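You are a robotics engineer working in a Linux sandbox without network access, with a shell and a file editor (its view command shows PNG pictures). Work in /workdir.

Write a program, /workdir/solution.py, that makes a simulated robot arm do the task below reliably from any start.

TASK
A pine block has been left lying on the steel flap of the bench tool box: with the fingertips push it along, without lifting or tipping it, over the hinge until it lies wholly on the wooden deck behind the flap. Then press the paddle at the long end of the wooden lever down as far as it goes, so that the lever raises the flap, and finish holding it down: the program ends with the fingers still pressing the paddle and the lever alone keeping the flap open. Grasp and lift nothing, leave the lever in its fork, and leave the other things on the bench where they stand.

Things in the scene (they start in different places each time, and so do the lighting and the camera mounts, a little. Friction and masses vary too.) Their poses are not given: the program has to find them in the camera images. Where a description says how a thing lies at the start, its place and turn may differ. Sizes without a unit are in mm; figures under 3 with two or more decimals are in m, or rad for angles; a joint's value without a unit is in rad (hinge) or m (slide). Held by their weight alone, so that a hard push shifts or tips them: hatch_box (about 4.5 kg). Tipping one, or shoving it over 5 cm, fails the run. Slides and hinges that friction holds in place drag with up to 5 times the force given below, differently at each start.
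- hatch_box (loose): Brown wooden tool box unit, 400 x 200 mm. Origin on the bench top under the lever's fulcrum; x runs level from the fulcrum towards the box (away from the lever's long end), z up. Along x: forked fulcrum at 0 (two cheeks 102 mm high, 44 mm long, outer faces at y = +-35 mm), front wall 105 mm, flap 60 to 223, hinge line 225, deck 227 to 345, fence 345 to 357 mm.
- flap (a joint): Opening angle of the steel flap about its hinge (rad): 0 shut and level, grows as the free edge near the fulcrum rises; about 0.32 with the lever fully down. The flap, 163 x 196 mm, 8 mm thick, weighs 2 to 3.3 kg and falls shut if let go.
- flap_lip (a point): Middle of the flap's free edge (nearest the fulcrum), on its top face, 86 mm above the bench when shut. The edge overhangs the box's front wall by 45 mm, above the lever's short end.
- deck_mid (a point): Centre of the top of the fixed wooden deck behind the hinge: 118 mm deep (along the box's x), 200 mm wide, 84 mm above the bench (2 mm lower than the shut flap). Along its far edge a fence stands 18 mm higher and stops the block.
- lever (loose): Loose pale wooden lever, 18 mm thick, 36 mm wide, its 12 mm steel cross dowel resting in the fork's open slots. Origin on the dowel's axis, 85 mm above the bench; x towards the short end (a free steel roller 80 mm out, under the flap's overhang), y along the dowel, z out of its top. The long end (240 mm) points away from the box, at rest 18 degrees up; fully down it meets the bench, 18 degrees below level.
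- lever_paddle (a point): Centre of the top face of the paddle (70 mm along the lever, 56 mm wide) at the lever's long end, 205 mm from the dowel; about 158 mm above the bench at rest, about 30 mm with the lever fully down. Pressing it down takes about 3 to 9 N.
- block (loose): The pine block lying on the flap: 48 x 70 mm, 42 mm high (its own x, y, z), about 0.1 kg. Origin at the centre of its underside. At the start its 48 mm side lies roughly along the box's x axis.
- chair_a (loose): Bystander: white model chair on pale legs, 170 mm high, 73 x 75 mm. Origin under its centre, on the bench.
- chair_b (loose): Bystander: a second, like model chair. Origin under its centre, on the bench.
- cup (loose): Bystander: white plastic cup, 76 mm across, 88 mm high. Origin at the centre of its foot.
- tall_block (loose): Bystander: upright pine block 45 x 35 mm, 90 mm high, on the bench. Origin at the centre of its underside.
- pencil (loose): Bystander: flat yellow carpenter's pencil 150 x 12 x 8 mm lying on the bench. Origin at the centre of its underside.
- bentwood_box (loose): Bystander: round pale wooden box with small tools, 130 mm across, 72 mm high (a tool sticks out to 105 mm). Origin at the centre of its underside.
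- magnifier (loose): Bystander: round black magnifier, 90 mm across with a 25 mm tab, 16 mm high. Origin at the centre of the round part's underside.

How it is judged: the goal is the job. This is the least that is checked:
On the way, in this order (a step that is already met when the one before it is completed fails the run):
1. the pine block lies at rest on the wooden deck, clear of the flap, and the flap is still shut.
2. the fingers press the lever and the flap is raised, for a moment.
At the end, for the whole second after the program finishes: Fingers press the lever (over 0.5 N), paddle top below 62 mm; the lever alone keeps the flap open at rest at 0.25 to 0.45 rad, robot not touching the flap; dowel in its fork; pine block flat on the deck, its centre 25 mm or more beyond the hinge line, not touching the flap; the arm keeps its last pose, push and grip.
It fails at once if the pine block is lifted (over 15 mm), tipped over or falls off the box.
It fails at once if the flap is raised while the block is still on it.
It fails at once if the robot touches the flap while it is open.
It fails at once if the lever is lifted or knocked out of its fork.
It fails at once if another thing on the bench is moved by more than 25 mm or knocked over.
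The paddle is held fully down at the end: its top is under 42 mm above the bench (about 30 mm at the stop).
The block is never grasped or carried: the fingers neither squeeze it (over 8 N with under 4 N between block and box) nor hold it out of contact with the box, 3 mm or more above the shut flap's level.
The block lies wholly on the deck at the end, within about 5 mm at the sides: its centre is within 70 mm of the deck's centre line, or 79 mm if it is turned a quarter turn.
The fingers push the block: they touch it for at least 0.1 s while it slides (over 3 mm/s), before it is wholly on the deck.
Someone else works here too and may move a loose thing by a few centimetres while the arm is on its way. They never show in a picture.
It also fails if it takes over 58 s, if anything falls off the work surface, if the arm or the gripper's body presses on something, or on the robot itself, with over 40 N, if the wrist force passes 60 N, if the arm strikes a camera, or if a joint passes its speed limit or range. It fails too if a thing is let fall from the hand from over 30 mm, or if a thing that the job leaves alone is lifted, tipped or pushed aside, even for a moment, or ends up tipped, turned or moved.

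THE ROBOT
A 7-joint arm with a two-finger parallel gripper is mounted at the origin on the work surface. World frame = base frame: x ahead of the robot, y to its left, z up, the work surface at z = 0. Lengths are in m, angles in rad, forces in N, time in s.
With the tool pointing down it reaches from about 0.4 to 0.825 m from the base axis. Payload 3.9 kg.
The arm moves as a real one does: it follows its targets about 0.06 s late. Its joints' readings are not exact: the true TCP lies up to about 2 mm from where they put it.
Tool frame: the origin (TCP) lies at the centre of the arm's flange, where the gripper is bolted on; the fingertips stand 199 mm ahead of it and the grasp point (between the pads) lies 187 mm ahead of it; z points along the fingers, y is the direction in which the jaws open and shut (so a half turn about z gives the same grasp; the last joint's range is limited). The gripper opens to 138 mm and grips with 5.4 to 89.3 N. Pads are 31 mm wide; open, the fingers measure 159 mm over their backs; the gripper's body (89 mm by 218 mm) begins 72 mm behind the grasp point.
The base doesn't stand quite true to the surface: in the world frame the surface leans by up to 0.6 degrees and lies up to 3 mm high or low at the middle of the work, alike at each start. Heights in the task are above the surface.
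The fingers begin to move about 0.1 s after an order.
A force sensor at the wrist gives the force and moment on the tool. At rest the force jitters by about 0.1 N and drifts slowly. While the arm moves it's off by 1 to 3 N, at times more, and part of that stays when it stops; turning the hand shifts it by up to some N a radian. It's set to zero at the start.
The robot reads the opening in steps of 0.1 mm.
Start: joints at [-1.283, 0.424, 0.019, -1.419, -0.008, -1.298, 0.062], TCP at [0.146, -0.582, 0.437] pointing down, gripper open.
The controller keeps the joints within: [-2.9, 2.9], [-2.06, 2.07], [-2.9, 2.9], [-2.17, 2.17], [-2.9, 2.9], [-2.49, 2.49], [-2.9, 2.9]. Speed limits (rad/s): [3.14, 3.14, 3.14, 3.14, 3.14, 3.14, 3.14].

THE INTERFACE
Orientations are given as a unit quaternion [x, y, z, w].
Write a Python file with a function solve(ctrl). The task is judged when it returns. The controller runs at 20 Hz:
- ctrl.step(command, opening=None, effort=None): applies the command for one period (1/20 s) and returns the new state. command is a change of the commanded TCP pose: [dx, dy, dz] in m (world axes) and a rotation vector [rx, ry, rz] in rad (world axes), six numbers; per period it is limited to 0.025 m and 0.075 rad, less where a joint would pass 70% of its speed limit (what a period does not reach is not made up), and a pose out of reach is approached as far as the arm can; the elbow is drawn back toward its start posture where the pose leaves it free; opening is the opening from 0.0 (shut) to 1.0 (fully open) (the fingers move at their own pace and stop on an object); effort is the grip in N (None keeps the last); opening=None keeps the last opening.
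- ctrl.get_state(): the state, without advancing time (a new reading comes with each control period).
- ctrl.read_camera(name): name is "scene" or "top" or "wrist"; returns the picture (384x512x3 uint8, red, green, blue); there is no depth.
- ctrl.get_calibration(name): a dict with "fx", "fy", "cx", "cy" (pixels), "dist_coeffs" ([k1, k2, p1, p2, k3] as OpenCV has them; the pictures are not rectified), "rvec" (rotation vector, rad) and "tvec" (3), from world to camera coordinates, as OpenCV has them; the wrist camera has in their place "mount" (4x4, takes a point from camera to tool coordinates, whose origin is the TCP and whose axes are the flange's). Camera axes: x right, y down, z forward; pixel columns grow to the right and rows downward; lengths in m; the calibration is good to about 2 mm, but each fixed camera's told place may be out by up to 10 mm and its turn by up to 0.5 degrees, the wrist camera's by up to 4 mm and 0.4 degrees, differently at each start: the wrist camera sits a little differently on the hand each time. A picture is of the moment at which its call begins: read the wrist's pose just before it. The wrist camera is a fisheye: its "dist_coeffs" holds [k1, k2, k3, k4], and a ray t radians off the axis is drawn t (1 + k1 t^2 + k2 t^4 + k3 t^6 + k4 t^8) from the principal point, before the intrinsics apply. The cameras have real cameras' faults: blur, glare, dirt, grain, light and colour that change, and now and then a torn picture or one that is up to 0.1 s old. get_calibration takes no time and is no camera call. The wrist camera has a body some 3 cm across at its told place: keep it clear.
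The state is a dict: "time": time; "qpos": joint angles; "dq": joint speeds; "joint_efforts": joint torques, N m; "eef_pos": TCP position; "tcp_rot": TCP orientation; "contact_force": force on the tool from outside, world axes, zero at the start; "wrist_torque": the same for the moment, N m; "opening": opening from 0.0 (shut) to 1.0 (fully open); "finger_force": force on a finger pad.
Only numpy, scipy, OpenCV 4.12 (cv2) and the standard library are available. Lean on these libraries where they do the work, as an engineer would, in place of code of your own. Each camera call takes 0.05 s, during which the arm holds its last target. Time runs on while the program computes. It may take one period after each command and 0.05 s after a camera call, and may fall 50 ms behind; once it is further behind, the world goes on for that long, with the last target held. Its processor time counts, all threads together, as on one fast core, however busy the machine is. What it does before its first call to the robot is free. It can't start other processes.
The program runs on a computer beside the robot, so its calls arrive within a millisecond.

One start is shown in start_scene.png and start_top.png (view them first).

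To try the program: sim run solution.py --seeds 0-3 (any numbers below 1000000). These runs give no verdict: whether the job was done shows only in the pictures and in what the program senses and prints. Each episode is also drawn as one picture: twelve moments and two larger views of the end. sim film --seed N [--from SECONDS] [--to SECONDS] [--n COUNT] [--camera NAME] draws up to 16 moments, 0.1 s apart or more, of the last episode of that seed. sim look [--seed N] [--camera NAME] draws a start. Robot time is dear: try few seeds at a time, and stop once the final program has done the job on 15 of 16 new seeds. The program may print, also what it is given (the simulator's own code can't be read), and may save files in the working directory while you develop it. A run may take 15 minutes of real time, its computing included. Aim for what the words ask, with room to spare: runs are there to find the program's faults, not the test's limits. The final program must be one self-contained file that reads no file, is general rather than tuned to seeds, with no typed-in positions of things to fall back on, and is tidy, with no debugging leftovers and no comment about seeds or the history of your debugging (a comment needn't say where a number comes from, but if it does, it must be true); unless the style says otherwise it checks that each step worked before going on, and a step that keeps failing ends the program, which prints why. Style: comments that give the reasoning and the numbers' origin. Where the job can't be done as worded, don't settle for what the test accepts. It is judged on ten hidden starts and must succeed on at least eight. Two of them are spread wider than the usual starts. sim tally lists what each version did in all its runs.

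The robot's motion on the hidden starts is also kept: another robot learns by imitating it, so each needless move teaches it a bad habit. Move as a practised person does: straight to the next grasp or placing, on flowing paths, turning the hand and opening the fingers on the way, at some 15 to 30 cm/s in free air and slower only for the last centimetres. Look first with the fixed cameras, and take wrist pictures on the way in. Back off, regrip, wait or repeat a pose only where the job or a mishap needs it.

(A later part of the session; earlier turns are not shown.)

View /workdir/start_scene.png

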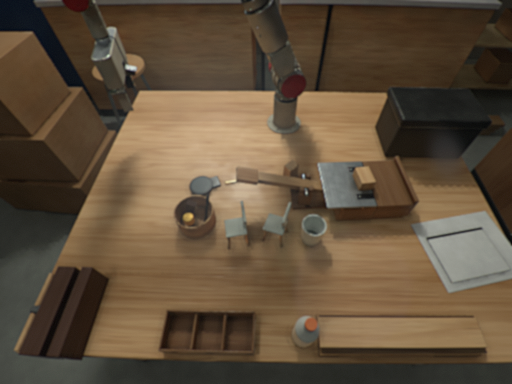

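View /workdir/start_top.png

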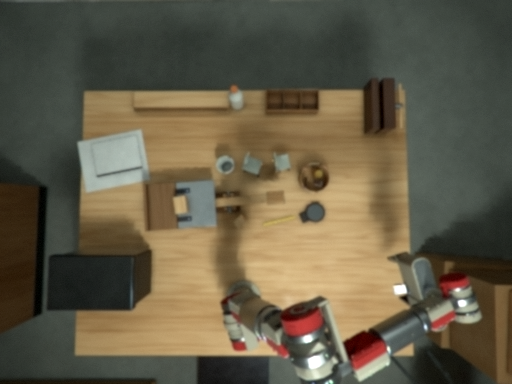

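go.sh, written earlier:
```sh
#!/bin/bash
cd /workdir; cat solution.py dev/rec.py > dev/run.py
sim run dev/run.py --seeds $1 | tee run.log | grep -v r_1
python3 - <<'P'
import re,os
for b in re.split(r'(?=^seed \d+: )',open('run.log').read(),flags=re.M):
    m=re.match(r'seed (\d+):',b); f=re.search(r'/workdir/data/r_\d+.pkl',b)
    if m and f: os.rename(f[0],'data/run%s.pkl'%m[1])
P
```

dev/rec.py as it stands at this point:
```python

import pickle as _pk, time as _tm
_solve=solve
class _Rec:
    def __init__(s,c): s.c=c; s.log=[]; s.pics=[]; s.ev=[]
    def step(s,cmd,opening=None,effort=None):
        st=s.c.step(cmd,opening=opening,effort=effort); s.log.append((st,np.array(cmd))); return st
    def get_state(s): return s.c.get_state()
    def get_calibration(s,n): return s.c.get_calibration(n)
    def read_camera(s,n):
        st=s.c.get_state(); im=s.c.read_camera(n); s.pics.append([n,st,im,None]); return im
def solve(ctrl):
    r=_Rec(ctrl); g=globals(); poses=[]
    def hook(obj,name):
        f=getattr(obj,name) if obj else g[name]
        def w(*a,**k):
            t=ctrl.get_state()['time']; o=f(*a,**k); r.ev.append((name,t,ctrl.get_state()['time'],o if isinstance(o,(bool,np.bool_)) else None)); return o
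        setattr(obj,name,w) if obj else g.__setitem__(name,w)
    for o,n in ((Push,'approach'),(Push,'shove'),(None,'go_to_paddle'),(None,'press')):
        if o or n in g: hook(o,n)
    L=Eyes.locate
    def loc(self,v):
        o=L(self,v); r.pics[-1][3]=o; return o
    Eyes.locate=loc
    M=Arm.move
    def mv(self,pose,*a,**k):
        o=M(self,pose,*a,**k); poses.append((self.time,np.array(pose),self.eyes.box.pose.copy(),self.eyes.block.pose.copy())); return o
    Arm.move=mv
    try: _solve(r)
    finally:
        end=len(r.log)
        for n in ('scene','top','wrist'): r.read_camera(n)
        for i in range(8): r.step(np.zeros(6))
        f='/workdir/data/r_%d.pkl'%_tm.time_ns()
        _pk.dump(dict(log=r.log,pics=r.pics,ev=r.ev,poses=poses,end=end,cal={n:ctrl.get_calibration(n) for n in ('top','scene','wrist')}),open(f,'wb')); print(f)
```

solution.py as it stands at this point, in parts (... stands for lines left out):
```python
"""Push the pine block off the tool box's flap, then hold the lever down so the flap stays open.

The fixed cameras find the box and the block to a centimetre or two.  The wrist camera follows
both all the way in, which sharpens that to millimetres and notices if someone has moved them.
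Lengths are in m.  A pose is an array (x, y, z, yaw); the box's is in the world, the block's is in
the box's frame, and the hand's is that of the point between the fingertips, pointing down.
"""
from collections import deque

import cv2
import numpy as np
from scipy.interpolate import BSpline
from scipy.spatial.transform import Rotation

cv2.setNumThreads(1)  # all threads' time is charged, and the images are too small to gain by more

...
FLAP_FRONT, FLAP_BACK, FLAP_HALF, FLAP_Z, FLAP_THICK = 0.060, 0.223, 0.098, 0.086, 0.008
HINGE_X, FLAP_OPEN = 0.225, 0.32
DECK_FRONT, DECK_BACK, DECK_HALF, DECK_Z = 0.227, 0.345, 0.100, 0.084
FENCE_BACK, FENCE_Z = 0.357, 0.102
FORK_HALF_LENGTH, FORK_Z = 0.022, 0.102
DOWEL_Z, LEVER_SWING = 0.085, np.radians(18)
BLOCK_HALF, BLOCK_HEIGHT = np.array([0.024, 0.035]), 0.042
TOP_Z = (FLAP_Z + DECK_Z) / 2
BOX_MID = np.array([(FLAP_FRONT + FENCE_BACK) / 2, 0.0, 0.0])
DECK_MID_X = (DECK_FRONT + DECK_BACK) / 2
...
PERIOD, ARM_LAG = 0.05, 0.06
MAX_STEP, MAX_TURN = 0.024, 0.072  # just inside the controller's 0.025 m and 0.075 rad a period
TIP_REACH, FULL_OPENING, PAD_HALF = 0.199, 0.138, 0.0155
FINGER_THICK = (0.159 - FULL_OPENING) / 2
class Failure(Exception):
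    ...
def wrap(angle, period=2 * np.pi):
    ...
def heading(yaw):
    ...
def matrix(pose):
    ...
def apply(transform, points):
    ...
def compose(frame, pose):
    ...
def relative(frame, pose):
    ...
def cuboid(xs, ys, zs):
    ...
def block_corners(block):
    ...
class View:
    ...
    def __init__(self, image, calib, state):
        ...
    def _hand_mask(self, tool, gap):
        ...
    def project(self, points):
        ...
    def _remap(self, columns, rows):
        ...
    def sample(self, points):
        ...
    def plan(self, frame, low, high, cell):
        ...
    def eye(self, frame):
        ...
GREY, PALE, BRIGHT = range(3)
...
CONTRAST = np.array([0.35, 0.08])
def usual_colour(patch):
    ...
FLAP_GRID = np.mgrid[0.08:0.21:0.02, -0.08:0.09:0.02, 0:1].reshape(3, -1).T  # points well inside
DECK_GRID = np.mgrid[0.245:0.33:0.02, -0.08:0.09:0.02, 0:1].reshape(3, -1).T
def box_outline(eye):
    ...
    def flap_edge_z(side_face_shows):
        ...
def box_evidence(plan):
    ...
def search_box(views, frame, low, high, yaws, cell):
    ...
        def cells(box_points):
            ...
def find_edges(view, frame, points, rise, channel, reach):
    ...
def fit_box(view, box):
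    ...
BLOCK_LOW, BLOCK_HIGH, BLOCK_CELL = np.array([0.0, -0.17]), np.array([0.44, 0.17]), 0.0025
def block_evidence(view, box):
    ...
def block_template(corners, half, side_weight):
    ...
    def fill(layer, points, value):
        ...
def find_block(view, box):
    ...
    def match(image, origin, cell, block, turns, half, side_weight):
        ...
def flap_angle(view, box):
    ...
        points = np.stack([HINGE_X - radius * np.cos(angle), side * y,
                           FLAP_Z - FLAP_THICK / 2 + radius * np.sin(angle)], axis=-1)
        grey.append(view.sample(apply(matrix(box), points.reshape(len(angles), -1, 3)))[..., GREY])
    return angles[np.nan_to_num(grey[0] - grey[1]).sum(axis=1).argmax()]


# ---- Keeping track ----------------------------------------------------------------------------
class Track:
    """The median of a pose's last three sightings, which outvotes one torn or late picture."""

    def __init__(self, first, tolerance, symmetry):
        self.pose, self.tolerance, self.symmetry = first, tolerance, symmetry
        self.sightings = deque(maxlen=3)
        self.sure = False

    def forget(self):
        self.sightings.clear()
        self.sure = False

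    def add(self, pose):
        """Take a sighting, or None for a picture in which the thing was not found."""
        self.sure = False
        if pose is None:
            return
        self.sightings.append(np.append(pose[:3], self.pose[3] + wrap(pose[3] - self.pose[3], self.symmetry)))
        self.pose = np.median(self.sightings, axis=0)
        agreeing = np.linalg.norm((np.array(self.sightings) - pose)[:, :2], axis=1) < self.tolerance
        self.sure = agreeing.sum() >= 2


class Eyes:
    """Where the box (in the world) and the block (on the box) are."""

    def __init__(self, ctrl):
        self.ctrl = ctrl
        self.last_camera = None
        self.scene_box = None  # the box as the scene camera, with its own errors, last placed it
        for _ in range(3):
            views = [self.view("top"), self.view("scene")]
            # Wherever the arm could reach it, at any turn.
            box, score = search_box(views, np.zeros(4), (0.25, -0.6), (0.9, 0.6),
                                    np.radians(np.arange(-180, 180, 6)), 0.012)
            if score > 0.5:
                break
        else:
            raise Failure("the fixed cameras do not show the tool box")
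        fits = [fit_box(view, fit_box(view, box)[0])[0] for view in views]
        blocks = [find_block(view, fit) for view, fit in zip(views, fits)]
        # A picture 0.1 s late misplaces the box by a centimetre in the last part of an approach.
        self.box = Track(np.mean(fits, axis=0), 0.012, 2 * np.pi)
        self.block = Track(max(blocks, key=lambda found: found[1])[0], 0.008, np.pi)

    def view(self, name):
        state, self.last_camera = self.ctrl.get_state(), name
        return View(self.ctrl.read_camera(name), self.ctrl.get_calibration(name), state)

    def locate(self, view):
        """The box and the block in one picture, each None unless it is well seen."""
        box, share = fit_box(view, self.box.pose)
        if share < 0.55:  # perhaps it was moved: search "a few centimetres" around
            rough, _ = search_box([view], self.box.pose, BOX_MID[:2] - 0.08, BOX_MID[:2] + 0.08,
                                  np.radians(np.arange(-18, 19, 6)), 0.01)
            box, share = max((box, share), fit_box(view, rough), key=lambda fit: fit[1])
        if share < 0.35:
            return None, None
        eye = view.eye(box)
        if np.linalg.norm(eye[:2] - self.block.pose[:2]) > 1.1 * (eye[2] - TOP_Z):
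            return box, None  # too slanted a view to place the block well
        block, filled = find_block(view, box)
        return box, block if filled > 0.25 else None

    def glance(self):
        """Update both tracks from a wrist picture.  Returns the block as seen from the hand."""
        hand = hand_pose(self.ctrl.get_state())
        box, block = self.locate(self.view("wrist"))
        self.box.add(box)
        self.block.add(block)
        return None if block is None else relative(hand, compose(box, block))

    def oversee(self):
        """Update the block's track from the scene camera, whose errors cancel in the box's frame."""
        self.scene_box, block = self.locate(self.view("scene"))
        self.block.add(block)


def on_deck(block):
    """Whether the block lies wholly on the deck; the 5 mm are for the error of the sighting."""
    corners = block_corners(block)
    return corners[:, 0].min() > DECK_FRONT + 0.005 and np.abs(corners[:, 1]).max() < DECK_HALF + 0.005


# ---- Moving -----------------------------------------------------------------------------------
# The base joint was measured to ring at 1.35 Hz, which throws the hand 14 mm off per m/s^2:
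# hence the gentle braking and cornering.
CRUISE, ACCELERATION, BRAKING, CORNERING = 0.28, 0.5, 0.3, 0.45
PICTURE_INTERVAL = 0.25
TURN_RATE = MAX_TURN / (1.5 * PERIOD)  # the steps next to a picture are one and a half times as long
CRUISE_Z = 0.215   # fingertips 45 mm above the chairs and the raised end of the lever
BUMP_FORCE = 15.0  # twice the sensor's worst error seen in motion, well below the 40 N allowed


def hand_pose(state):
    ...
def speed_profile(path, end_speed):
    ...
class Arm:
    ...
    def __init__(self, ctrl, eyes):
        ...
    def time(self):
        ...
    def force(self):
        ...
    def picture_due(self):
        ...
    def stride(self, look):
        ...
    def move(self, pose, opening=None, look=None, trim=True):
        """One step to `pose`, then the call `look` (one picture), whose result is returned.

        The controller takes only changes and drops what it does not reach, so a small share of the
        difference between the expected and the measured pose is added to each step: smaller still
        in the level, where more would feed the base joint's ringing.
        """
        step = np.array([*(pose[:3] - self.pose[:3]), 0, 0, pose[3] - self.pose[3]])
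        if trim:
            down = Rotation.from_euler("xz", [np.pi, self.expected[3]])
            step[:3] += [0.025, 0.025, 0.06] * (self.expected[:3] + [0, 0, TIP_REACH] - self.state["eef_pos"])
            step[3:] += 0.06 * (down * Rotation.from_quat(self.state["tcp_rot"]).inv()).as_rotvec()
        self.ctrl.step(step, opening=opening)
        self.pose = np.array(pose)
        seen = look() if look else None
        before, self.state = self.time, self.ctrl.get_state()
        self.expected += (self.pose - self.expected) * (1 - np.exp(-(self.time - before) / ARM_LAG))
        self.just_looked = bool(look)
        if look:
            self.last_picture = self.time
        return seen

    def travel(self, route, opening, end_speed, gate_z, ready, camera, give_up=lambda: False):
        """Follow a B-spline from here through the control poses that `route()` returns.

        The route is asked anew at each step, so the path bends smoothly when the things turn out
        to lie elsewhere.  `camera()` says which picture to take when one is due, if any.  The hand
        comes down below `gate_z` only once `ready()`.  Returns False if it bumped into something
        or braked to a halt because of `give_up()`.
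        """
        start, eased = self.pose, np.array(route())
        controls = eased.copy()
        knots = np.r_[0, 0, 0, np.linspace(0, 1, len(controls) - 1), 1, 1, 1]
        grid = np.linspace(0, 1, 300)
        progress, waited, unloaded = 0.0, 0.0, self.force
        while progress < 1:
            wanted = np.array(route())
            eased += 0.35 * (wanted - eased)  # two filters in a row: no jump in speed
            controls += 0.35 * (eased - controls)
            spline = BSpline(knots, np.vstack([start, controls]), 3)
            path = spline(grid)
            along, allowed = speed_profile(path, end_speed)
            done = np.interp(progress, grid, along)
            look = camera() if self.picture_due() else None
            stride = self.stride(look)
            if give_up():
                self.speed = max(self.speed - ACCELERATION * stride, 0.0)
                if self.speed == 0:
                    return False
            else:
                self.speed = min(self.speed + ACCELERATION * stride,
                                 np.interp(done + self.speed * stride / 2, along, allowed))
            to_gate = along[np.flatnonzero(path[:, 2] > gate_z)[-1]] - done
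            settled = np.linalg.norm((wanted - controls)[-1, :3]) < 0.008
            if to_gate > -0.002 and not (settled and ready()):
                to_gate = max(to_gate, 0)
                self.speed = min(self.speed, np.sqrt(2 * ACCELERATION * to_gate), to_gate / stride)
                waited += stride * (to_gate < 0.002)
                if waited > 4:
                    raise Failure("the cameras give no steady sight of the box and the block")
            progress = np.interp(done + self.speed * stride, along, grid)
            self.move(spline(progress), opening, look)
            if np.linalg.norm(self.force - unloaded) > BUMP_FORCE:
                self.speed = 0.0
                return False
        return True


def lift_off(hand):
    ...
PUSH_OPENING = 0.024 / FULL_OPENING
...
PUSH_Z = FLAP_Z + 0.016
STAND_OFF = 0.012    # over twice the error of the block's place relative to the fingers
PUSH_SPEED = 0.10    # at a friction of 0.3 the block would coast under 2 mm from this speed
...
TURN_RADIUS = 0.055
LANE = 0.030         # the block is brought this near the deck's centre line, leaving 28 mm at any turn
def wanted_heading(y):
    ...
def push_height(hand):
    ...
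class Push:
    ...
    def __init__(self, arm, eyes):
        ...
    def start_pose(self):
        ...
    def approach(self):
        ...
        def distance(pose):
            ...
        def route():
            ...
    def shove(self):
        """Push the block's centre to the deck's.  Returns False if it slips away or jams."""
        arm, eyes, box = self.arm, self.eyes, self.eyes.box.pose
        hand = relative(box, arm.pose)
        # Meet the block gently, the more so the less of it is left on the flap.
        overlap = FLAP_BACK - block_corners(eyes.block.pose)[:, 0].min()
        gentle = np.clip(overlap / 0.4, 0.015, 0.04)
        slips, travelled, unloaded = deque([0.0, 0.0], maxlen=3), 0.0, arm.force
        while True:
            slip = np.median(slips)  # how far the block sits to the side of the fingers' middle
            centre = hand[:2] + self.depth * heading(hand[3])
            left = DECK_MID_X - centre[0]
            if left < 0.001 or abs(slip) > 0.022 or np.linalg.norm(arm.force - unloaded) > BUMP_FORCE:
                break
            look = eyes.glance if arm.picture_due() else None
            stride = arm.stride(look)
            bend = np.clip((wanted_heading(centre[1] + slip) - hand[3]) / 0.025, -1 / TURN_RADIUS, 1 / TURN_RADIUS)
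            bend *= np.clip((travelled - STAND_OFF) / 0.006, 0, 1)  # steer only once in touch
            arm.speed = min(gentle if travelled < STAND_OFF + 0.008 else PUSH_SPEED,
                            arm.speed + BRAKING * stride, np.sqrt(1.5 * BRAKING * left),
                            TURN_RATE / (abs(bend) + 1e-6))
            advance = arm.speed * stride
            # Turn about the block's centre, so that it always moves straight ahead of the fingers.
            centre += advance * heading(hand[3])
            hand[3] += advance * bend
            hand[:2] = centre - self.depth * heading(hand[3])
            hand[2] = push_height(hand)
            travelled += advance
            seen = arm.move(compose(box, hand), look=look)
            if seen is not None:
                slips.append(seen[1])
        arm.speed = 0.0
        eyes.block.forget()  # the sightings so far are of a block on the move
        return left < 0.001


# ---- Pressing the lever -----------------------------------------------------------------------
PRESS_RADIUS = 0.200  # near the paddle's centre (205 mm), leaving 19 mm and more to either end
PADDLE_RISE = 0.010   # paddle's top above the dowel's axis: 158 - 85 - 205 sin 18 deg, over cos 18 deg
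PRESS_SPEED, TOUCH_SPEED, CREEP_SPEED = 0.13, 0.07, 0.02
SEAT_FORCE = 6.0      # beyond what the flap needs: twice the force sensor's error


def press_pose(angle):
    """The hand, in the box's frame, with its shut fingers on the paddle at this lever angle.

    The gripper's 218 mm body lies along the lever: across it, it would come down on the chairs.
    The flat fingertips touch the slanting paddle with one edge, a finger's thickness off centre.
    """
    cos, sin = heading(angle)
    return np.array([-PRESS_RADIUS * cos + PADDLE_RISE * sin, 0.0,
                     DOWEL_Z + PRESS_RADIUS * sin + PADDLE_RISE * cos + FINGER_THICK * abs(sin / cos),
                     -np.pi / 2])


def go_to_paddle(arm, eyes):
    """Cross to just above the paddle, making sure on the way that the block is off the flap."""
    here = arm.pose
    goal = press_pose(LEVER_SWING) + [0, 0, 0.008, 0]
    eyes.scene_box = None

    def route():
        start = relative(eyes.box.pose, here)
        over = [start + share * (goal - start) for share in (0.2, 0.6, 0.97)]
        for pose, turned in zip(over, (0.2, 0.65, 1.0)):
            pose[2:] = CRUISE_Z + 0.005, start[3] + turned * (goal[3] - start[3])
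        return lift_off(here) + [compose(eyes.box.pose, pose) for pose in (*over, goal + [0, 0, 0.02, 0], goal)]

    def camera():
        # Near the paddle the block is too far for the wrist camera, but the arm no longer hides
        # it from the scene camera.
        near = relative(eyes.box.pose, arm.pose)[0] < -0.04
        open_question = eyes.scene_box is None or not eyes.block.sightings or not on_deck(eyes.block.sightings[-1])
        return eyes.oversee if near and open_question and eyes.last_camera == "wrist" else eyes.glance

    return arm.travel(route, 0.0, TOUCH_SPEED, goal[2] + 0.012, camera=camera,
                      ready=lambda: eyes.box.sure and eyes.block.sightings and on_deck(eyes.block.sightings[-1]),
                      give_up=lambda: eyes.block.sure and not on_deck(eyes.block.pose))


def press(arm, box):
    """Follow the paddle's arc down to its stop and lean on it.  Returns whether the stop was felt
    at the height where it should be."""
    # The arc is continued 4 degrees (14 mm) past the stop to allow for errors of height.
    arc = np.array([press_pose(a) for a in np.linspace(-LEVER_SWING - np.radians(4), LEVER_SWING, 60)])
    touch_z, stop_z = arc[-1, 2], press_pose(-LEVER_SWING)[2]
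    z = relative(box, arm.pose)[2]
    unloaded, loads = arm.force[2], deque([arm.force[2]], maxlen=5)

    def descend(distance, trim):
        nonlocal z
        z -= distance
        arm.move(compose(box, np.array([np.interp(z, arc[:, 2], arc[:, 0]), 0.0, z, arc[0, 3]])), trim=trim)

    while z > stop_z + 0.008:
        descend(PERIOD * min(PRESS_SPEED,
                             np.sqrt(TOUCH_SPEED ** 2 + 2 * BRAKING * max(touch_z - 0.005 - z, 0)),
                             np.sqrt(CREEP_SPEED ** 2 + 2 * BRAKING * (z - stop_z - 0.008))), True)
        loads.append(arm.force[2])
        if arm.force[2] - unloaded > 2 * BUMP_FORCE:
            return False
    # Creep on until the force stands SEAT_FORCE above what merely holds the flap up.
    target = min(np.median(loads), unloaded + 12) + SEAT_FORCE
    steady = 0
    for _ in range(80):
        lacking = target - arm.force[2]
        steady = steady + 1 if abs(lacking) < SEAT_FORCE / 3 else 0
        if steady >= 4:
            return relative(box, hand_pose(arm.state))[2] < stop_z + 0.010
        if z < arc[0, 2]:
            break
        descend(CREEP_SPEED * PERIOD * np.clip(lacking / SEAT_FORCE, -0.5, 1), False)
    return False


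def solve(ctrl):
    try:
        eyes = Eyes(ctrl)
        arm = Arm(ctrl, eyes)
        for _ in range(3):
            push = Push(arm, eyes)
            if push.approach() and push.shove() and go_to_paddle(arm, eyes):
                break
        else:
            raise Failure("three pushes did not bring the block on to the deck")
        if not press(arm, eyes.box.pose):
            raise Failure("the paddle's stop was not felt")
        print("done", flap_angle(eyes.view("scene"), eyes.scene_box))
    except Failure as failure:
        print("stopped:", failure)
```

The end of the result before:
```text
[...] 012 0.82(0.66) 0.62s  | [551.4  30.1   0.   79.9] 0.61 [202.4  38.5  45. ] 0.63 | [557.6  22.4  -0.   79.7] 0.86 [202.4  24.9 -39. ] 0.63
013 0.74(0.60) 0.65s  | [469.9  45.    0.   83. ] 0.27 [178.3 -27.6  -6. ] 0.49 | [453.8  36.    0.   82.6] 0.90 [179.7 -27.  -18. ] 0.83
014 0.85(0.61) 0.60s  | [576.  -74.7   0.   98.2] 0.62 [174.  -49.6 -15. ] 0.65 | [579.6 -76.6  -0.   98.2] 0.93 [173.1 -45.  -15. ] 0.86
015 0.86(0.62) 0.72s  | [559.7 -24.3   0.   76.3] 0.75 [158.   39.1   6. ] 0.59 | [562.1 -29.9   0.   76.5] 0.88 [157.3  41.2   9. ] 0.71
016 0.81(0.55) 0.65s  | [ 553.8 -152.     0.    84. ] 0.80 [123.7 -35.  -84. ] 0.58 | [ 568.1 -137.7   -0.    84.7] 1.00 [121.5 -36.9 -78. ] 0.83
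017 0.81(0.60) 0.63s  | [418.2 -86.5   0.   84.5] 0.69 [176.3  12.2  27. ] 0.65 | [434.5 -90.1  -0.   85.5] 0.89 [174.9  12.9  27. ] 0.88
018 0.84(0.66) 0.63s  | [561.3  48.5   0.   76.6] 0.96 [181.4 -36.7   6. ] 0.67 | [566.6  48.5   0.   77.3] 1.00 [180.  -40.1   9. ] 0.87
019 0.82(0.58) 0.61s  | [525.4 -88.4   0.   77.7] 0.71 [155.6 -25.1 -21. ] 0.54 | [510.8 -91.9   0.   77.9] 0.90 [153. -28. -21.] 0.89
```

```bash
cd /workdir; python3 - <<'E'
s=open('dev/p2.py').read()
def sub(a,b,new):
    global s
    i=s.index(a); j=s.index(b,i) if b else len(s); s=s[:i]+new+s[j:]
sub('class Track','def on_deck','''class Track:
    """A pose that changes only when two of the last three sightings agree.  One torn or late
    picture therefore cannot lead the hand astray; it only leaves the track unsure for a moment."""

    def __init__(self, pose, tolerance, radius, symmetry):
        """`radius` converts a turn into the shift of the thing's rim; `symmetry` is the turn after
        which it looks the same."""
        self.tolerance, self.scale, self.symmetry = tolerance, np.array([1, 1, 0, radius]), symmetry
        self.restart(pose)

    def restart(self, guess):
        self.pose, self.sure = guess, False
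        self.sightings = deque(maxlen=3)

    def add(self, pose):
        pose = np.append(pose[:3], self.pose[3] + wrap(pose[3] - self.pose[3], self.symmetry))
        self.sightings.append(pose)
        agreeing = [other for other in self.sightings
                    if np.linalg.norm((other - pose) * self.scale) < self.tolerance]
        self.sure = len(agreeing) >= 2
        if self.sure:
            self.pose = np.median(agreeing, axis=0)


class Eyes:
    """Where the box (in the world) and the block (on the box) are."""

    def __init__(self, ctrl):
        self.ctrl = ctrl
        self.fixed_cameras = cycle(("scene", "top"))
        self.scene_box = None  # the box as the scene camera, with its own errors, last placed it
        for _ in range(3):
            views = [self.view("top"), self.view("scene")]
            # Wherever the arm could reach it, at any turn.  In trials the box scored 0.74 or more.
            box, score = search_box(views, np.zeros(4), (0.25, -0.6), (0.9, 0.6),
                                    np.radians(np.arange(-180, 180, 6)), 0.012)
            if score > 0.55:
                break
        else:
            raise Failure("the fixed cameras do not show the tool box")
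        box[3] = wrap(box[3] - np.pi / 2) + np.pi / 2  # the turn that the last joint can make
        fits = [fit_box(view, fit_box(view, box)[0])[0] for view in views]
        block, _ = max((find_block(view, fit) for view, fit in zip(views, fits)), key=lambda found: found[1])
        # Sightings of the box scatter more, since they also carry the errors of the hand's pose.
        self.box = Track(np.mean(fits, axis=0), 0.012, 0.15, 2 * np.pi)
        self.block = Track(block, 0.009, 0.04, np.pi)

    def view(self, name):
        state = self.ctrl.get_state()
        return View(self.ctrl.read_camera(name), self.ctrl.get_calibration(name), state)

    def locate(self, view):
        """The box and the block in one picture, each None unless it is well seen."""
        box, share = fit_box(view, self.box.pose)
        if share < 0.55:  # perhaps it was moved: search "a few centimetres" around
            rough, _ = search_box([view], self.box.pose, BOX_MID[:2] - 0.08, BOX_MID[:2] + 0.08,
                                  np.radians(np.arange(-18, 19, 6)), 0.01)
            box, share = max((box, share), fit_box(view, rough), key=lambda fit: fit[1])
        if share < 0.45:
            return None, None
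        eye = view.eye(box)
        if view.on_wrist and np.linalg.norm(eye[:2] - self.block.pose[:2]) > 1.2 * (eye[2] - TOP_Z):
            return box, None  # the block is too small and slanted in the fisheye's rim
        block, score = find_block(view, box)
        return box, block if score > 0.35 else None  # false matches scored up to 0.21 in trials

    def glance(self):
        """Update both tracks from a wrist picture.  Returns the block as seen from the hand."""
        hand = hand_pose(self.ctrl.get_state())
        box, block = self.locate(self.view("wrist"))
        if box is not None:
            self.box.add(box)
        if block is None:
            return None
        self.block.add(block)
        return relative(hand, compose(box, block))

    def oversee(self):
        """Update the block's track from a fixed camera, whose errors cancel in the box's frame."""
        name = next(self.fixed_cameras)
        box, block = self.locate(self.view(name))
        if name == "scene":
            self.scene_box = box
        if block is not None:
            self.block.add(block)


''')
s=s.replace('''        step = np.array([*(pose[:3] - self.pose[:3]), 0, 0, pose[3] - self.pose[3]])
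''','''        change = pose - self.pose
        change /= max(1, np.linalg.norm(change[:3]) / MAX_STEP, abs(change[3]) / MAX_TURN)
        step = np.array([*change[:3], 0, 0, change[3]])
''').replace("        self.pose = np.array(pose)\n","        self.pose = self.pose + change\n")
s=s.replace('''            eased += 0.35 * (wanted - eased)  # two filters in a row: no jump in speed
''','''            # Ease the path over to the new one, at up to 0.12 m/s and 0.6 rad/s, with no jump in speed.
            most = PERIOD * np.array([0.12, 0.12, 0.12, 0.6])
            eased += np.clip(0.35 * (wanted - eased), -most, most)
''')
s=s.replace('''            to_gate = along[np.flatnonzero(path[:, 2] > gate_z)[-1]] - done
            settled = np.linalg.norm((wanted - controls)[-1, :3]) < 0.008
''','''            to_gate = along[np.flatnonzero(path[:, 2] > self.eyes.box.pose[2] + gate_z)[-1]] - done
            settled = np.linalg.norm((wanted - controls)[-1] * [1, 1, 1, 0.05]) < 0.008
''')
s=s.replace('''        arm.speed = 0.0
        eyes.block.forget()  # the sightings so far are of a block on the move
        return left < 0.001
''','''        arm.speed = 0.0
        # The sightings so far are of a block on the move: start afresh from where it ought to be.
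        eyes.block.restart(compose(hand, np.array([self.depth, slip, TOP_Z - hand[2], turn_in_hand])))
        return left < 0.001
''').replace('''        slips, travelled, unloaded''','''        turn_in_hand = eyes.block.pose[3] - hand[3]
        slips, travelled, unloaded''')
sub('# ---- Pressing',None,'''# ---- Pressing the lever -----------------------------------------------------------------------
PRESS_RADIUS = 0.200  # near the paddle's centre (205 mm), leaving 19 mm and more to either end
PADDLE_RISE = 0.010   # paddle's top above the dowel's axis: (158 - 85 - 205 sin 18) / cos 18 mm
PRESS_SPEED, TOUCH_SPEED, CREEP_SPEED = 0.14, 0.07, 0.02
SEAT_FORCE = 6.0      # beyond what the flap needs: twice the force sensor's error
MOST_PRESS = 30.0     # over three times what the paddle should take, half of what the wrist may bear


def press_pose(angle):
    """The hand, in the box's frame, with its shut fingers on the paddle at this lever angle.

    The gripper's 218 mm body lies along the lever: across it, it would come down on the chairs.
    """
    cos, sin = heading(angle)
    return np.array([-PRESS_RADIUS * cos + PADDLE_RISE * sin, 0.0,
                     DOWEL_Z + PRESS_RADIUS * sin + PADDLE_RISE * cos, -np.pi / 2])


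TOUCH_Z, STOP_Z = press_pose(LEVER_SWING)[2], press_pose(-LEVER_SWING)[2]
# The paddle's arc, continued 4 degrees (14 mm) past the stop to allow for errors of height.
ARC = np.array([press_pose(a) for a in np.linspace(-LEVER_SWING - np.radians(4), LEVER_SWING, 60)])


def on_arc(box, z):
    """The hand's pose at height `z` of the arc.  Following it, the fingers do not drag the lever."""
    return compose(box, np.array([np.interp(z, ARC[:, 2], ARC[:, 0]), 0.0, z, ARC[0, 3]]))


def go_to_paddle(arm, eyes):
    """Cross to just above the paddle, making sure on the way that the block is on the deck."""
    here = arm.pose
    goal = press_pose(LEVER_SWING) + [0, 0, 0.008, 0]
    near_pictures = 0

    def route():
        start = relative(eyes.box.pose, here)
        over = [start + share * (goal - start) for share in (0.2, 0.6, 0.97)]
        for pose, turned in zip(over, (0.2, 0.65, 1.0)):
            pose[2:] = CRUISE_Z + 0.005, start[3] + turned * (goal[3] - start[3])
        return lift_off(here) + [compose(eyes.box.pose, pose) for pose in (*over, goal + [0, 0, 0.02, 0], goal)]

    def camera():
        # Past the fork the block is too far for the wrist camera, but the arm no longer hides it
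        # from the fixed ones: they take one picture, and every other one while there is doubt.
        nonlocal near_pictures
        near_pictures += relative(eyes.box.pose, arm.pose)[0] < -0.04
        fixed = near_pictures == 1 or (near_pictures % 2 == 1 and not eyes.block.sure)
        return eyes.oversee if fixed else eyes.glance

    return arm.travel(route, 0.0, TOUCH_SPEED, goal[2] + 0.012, camera=camera,
                      ready=lambda: eyes.box.sure and eyes.block.sure and on_deck(eyes.block.pose),
                      give_up=lambda: eyes.block.sure and not on_deck(eyes.block.pose))


def press(arm, box):
    """Follow the paddle down to its stop and lean on it.  Returns whether the stop was felt at the
    height where it should be."""
    z, creep_z = relative(box, arm.pose)[2], STOP_Z + 0.003
    unloaded, loads = arm.force[2], deque(maxlen=5)
    while z > creep_z:
        z -= PERIOD * min(PRESS_SPEED, np.sqrt(TOUCH_SPEED ** 2 + 2 * BRAKING * max(TOUCH_Z - 0.005 - z, 0)),
                          np.sqrt(CREEP_SPEED ** 2 + 2 * BRAKING * (z - creep_z)))
        arm.move(on_arc(box, z))
        loads.append(arm.force[2] - unloaded)
        if loads[-1] > MOST_PRESS:
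            return False
    # Creep on until the force stands SEAT_FORCE above what merely holds the flap up (9 N at most,
    # plus the sensor's error) and stays there for three periods with the hand at rest.
    target, held = min(np.median(loads), 12.0) + SEAT_FORCE, 0
    while held < 3:
        held = held + 1 if arm.force[2] - unloaded > target else 0
        if not held:
            z -= CREEP_SPEED * PERIOD
        if z < ARC[0, 2]:
            return False
        arm.move(on_arc(box, z), trim=False)
    return relative(box, hand_pose(arm.state))[2] < STOP_Z + 0.007


def release(arm, box):
    """Let the paddle up gently, so that the flap does not slam."""
    for z in np.arange(relative(box, arm.pose)[2], TOUCH_Z + 0.015, 0.1 * PERIOD):
        arm.move(on_arc(box, z))
    arm.speed = 0.0


def confirm_flap(eyes):
    """Check the opening with the scene camera, if it could place the box before the press."""
    if eyes.scene_box is None:
        return
    for _ in range(3):
        angle = flap_angle(eyes.view("scene"), eyes.scene_box)
        if angle > FLAP_OPEN / 2:
            return
    raise Failure(f"the paddle is held down, but the flap seems open by only {angle:.2f} rad")


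def do_job(ctrl):
    eyes = Eyes(ctrl)
    arm = Arm(ctrl, eyes)
    cleared = False
    for _ in range(4):  # a round takes up to 12 s of the 58 s allowed
        if not cleared:
            push = Push(arm, eyes)
            trouble = "the fingers bumped into something, or the block slipped away or jammed"
            if not (push.approach() and push.shove()):
                print("trying again:", trouble)
                continue
        if go_to_paddle(arm, eyes):
            if press(arm, eyes.box.pose):
                return confirm_flap(eyes)
            release(arm, eyes.box.pose)
            trouble = "the paddle's stop was not felt at its proper height"
        else:
            trouble = "the block is not wholly on the deck, or the way to the paddle is blocked"
        print("trying again:", trouble)
        cleared = on_deck(eyes.block.pose)
    raise Failure(trouble)


def solve(ctrl):
    try:
        do_job(ctrl)
        print("done: the block is on the deck and the paddle is held down at its stop")
    except Failure as failure:
        print("stopped:", failure)
''')
open('dev/p2.py','w').write(s)
s=open('dev/p1.py').read()
s=s.replace("from collections import deque\n","from collections import deque\nfrom itertools import cycle\n")
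open('dev/p1.py','w').write(s)
E
sed -i 's/for i in range(8): r.step/for i in range(16): r.step/' dev/rec.py; sed -i 's/F\[-9::4,2\]/F[-17::4,2]/' dev/sm.py
cat dev/p1.py dev/p2.py > solution.py
cat > dev/kin.py <<'E'
exec(open('solution.py').read())
class E:
    def __init__(s,b): s.box=Track(np.zeros(4),1,1,7); s.block=Track(b,1,1,7); s.glance=None
class A:
    speed=.04; force=np.zeros(3)
    def picture_due(s): return False
    def stride(s,l): return .05
    def move(s,p,look=None): s.pose=p; s.tr.append(p)
for x in (.11,.17,.22,.245):
  for y in (0,.03,.045,.06):
    r=[]
    for yaw in np.radians(np.arange(-90,90,5)):
        e=E(np.array([x,y,TOP_Z,yaw])); a=A(); p=Push(a,e); a.pose=p.start_pose(); a.tr=[a.pose]; p.shove(); c=block_corners(e.block.pose); t=np.array(a.tr)
        r.append((np.abs(c[:,1]).max(),c[:,0].min(),c[:,0].max(),np.abs(t[:,1]).max(),t[:,0].min(),len(t)*.05e-3,np.abs(t[:,3]).max()*.0573))
    r=np.array(r)*1e3; print(x,y,'maxy %.0f minx %.0f maxx %.0f hand|y| %.0f hand x %.0f T %.1f yaw %.0f'%(r[:,0].max(),r[:,1].min(),r[:,2].max(),r[:,3].max(),r[:,4].min(),r[:,5].max(),r[:,6].max()))
E
python3 dev/kin.py; dev/go.sh 9; dev/go.sh 12;  dev/go.sh 2-4; python3 dev/sm.py 9 12 2 3 4
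```

View /workdir/m.png

```text
0.11 0 maxy 60 minx 250 maxx 321 hand|y| 44 hand x 48 T 2.6 yaw 45
0.11 0.03 maxy 65 minx 250 maxx 321 hand|y| 74 hand x 48 T 2.8 yaw 45
0.11 0.045 maxy 63 minx 250 maxx 321 hand|y| 96 hand x 48 T 2.8 yaw 55
0.11 0.06 maxy 64 minx 249 maxx 322 hand|y| 111 hand x 48 T 2.8 yaw 55
0.17 0 maxy 60 minx 250 maxx 321 hand|y| 44 hand x 108 T 2.0 yaw 45
0.17 0.03 maxy 69 minx 248 maxx 323 hand|y| 74 hand x 108 T 2.1 yaw 45
0.17 0.045 maxy 70 minx 247 maxx 324 hand|y| 96 hand x 108 T 2.1 yaw 55
0.17 0.06 maxy 83 minx 244 maxx 327 hand|y| 111 hand x 108 T 2.1 yaw 55
0.22 0 maxy 60 minx 249 maxx 322 hand|y| 44 hand x 158 T 1.5 yaw 45
0.22 0.03 maxy 82 minx 246 maxx 326 hand|y| 74 hand x 158 T 1.6 yaw 45
0.22 0.045 maxy 89 minx 245 maxx 327 hand|y| 96 hand x 158 T 1.6 yaw 55
0.22 0.06 maxy 104 minx 244 maxx 327 hand|y| 111 hand x 158 T 1.6 yaw 55
0.245 0 maxy 59 minx 247 maxx 324 hand|y| 44 hand x 182 T 2.0 yaw 45
0.245 0.03 maxy 82 minx 247 maxx 324 hand|y| 74 hand x 182 T 2.0 yaw 45
0.245 0.045 maxy 93 minx 246 maxx 326 hand|y| 96 hand x 182 T 2.0 yaw 55
0.245 0.06 maxy 108 minx 244 maxx 328 hand|y| 111 hand x 182 T 2.0 yaw 55
seed 9: ran (12.75 s, 0.15 s of it while the program computed)
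  peaks (forces smoothed over 0.04 s; joint_speed as a share of its limit): {'wrist_N': 23.58, 'joint_speed': 0.38}
  printed:
    done: the block is on the deck and the paddle is held down at its stop
seed 9 drawn, picture: /workdir/pics/film_30_9.png
1 run
seed 12: ran (12.77 s, 0.17 s of it while the program computed)
  peaks (forces smoothed over 0.04 s; joint_speed as a share of its limit): {'wrist_N': 18.28, 'joint_speed': 0.41}
  printed:
    done: the block is on the deck and the paddle is held down at its stop
seed 12 drawn, picture: /workdir/pics/film_31_12.png
1 run
seed 2: ran (13.42 s, 0.17 s of it while the program computed)
  peaks (forces smoothed over 0.04 s; joint_speed as a share of its limit): {'wrist_N': 26.97, 'joint_speed': 0.41}
  printed:
    done: the block is on the deck and the paddle is held down at its stop
seed 3: ran (12.42 s, 0.17 s of it while the program computed)
  peaks (forces smoothed over 0.04 s; joint_speed as a share of its limit): {'wrist_N': 26.84, 'joint_speed': 0.43}
  printed:
    done: the block is on the deck and the paddle is held down at its stop
seed 4: ran (11.86 s, 0.16 s of it while the program computed)
  peaks (forces smoothed over 0.04 s; joint_speed as a share of its limit): {'wrist_N': 29.05, 'joint_speed': 0.26}
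  printed:
    done: the block is on the deck and the paddle is held down at its stop
seed 2 drawn, picture: /workdir/pics/film_34_2.png
seed 3 drawn, picture: /workdir/pics/film_34_3.png
seed 4 drawn, picture: /workdir/pics/film_34_4.png
3 run
== 9 [('appro', 4.0, True), ('shove', 5.9, True), ('go_to', 8.7, True), ('press', 10.4, True)]
  box [474.  -8.   0.  95.] [474. -15.   6.  95.] [475. -19.   7.  94.]  block [175. -53.  85.  69.] [178. -52.  85.  69.] [288. -35.  85. 102.]
  miss box [2.5, 7.5, 8.1] miss block [2.3, 2.5, 7.3, 7.5, 8.1, 8.3, 8.6] scene [array([288., -34.,  85., -78.])]
  push offs 64/1/-3 55/-0/-3 50/0/-1 52/2/1 50/1/-1 52/0/0 51/0/-0 51/2/-1
  end hand [-192.    1.   28.  -90.] world z 34.1 Fz end [13. 15. 17. 20. 23.] Fmax 23.0 push z 0.0978 q4 -1.93 q7 -1.45 tilt 0.8 err 23
== 12 [('appro', 4.4, True), ('shove', 6.1, True), ('go_to', 8.7, True), ('press', 10.5, True)]
  box [554.  27.  -0.  80.] [551.  22.   7.  79.] [557.  22.   8.  79.]  block [202.  38.  85.  45.] [201.  40.  85.  48.] [290.  14.  85.  90.]
  miss box [7.5] miss block [2.5, 7.5, 8.0, 8.3, 8.5] scene [array([290.,  15.,  85., -90.])]
  push offs 61/2/0 51/-2/-3 53/-2/-0 52/3/-1 51/3/3 51/-2/-0 51/-5/0
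  end hand [-194.    1.   27.  -90.] world z 35.1 Fz end [11. 12. 13. 16. 18.] Fmax 17.7 push z 0.0979 q4 -1.86 q7 -0.75 tilt 0.9 err 25
== 2 [('appro', 4.6, True), ('shove', 6.9, True), ('go_to', 9.5, True), ('press', 11.1, True)]
  box [555. -70.   0.  78.] [553. -76.   3.  77.] [549. -80.   3.  77.]  block [123. -39.  85. -51.] [126. -40.  85. -51.] [ 284.  -13.   85. -108.]
  miss box [] miss block [8.9, 9.1, 9.4] scene [array([284., -13.,  85.,  72.])]
  push offs 59/6/-1 54/0/-0 47/3/1 47/6/-0 49/6/1 48/5/-0 48/10/1 49/11/3 46/4/-10 47/9/-9
  end hand [-193.    1.   31.  -90.] world z 33.9 Fz end [15. 19. 25. 27. 27.] Fmax 27.5 push z 0.0969 q4 -1.72 q7 -1.79 tilt 0.9 err 25
== 3 [('appro', 4.6, True), ('shove', 5.7, True), ('go_to', 8.4, True), ('press', 10.1, True)]
  box [473.  17.  -0.  90.] [473.  21.   6.  90.] [476.  20.   7.  90.]  block [241.  25.  85. -66.] [241.  25.  85. -69.] [295.  34.  85. -84.]
  miss box [] miss block [2.5, 7.8, 8.0, 8.3] scene [array([296.,  34.,  85., -87.])]
  push offs 62/-3/0 52/-3/-0 52/-2/1 51/-3/-2
  end hand [-194.    0.   28.  -90.] world z 35.2 Fz end [15. 18. 19. 23. 26.] Fmax 26.2 push z 0.0976 q4 -1.92 q7 -1.32 tilt 0.8 err 25
== 4 [('appro', 4.3, True), ('shove', 5.3, True), ('go_to', 8.0, True), ('press', 9.6, True)]
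  box [510. -97.   0.  78.] [517. -98.   0.  77.] [ 520. -101.    2.   77.]  block [234.  11.  85. -72.] [237.  10.  85. -75.] [291.  16.  85. -87.]
  miss box [] miss block [2.2, 7.5, 7.7, 8.0] scene [array([293.,  16.,  85., -87.])]
  push offs 56/-3/-0 52/-3/1 51/-2/-1 50/-1/-3
  end hand [-195.    1.   32.  -90.] world z 34.0 Fz end [17. 20. 22. 26. 29.] Fmax 29.6 push z 0.0978 q4 -1.77 q7 -1.29 tilt 0.7 err 22
```

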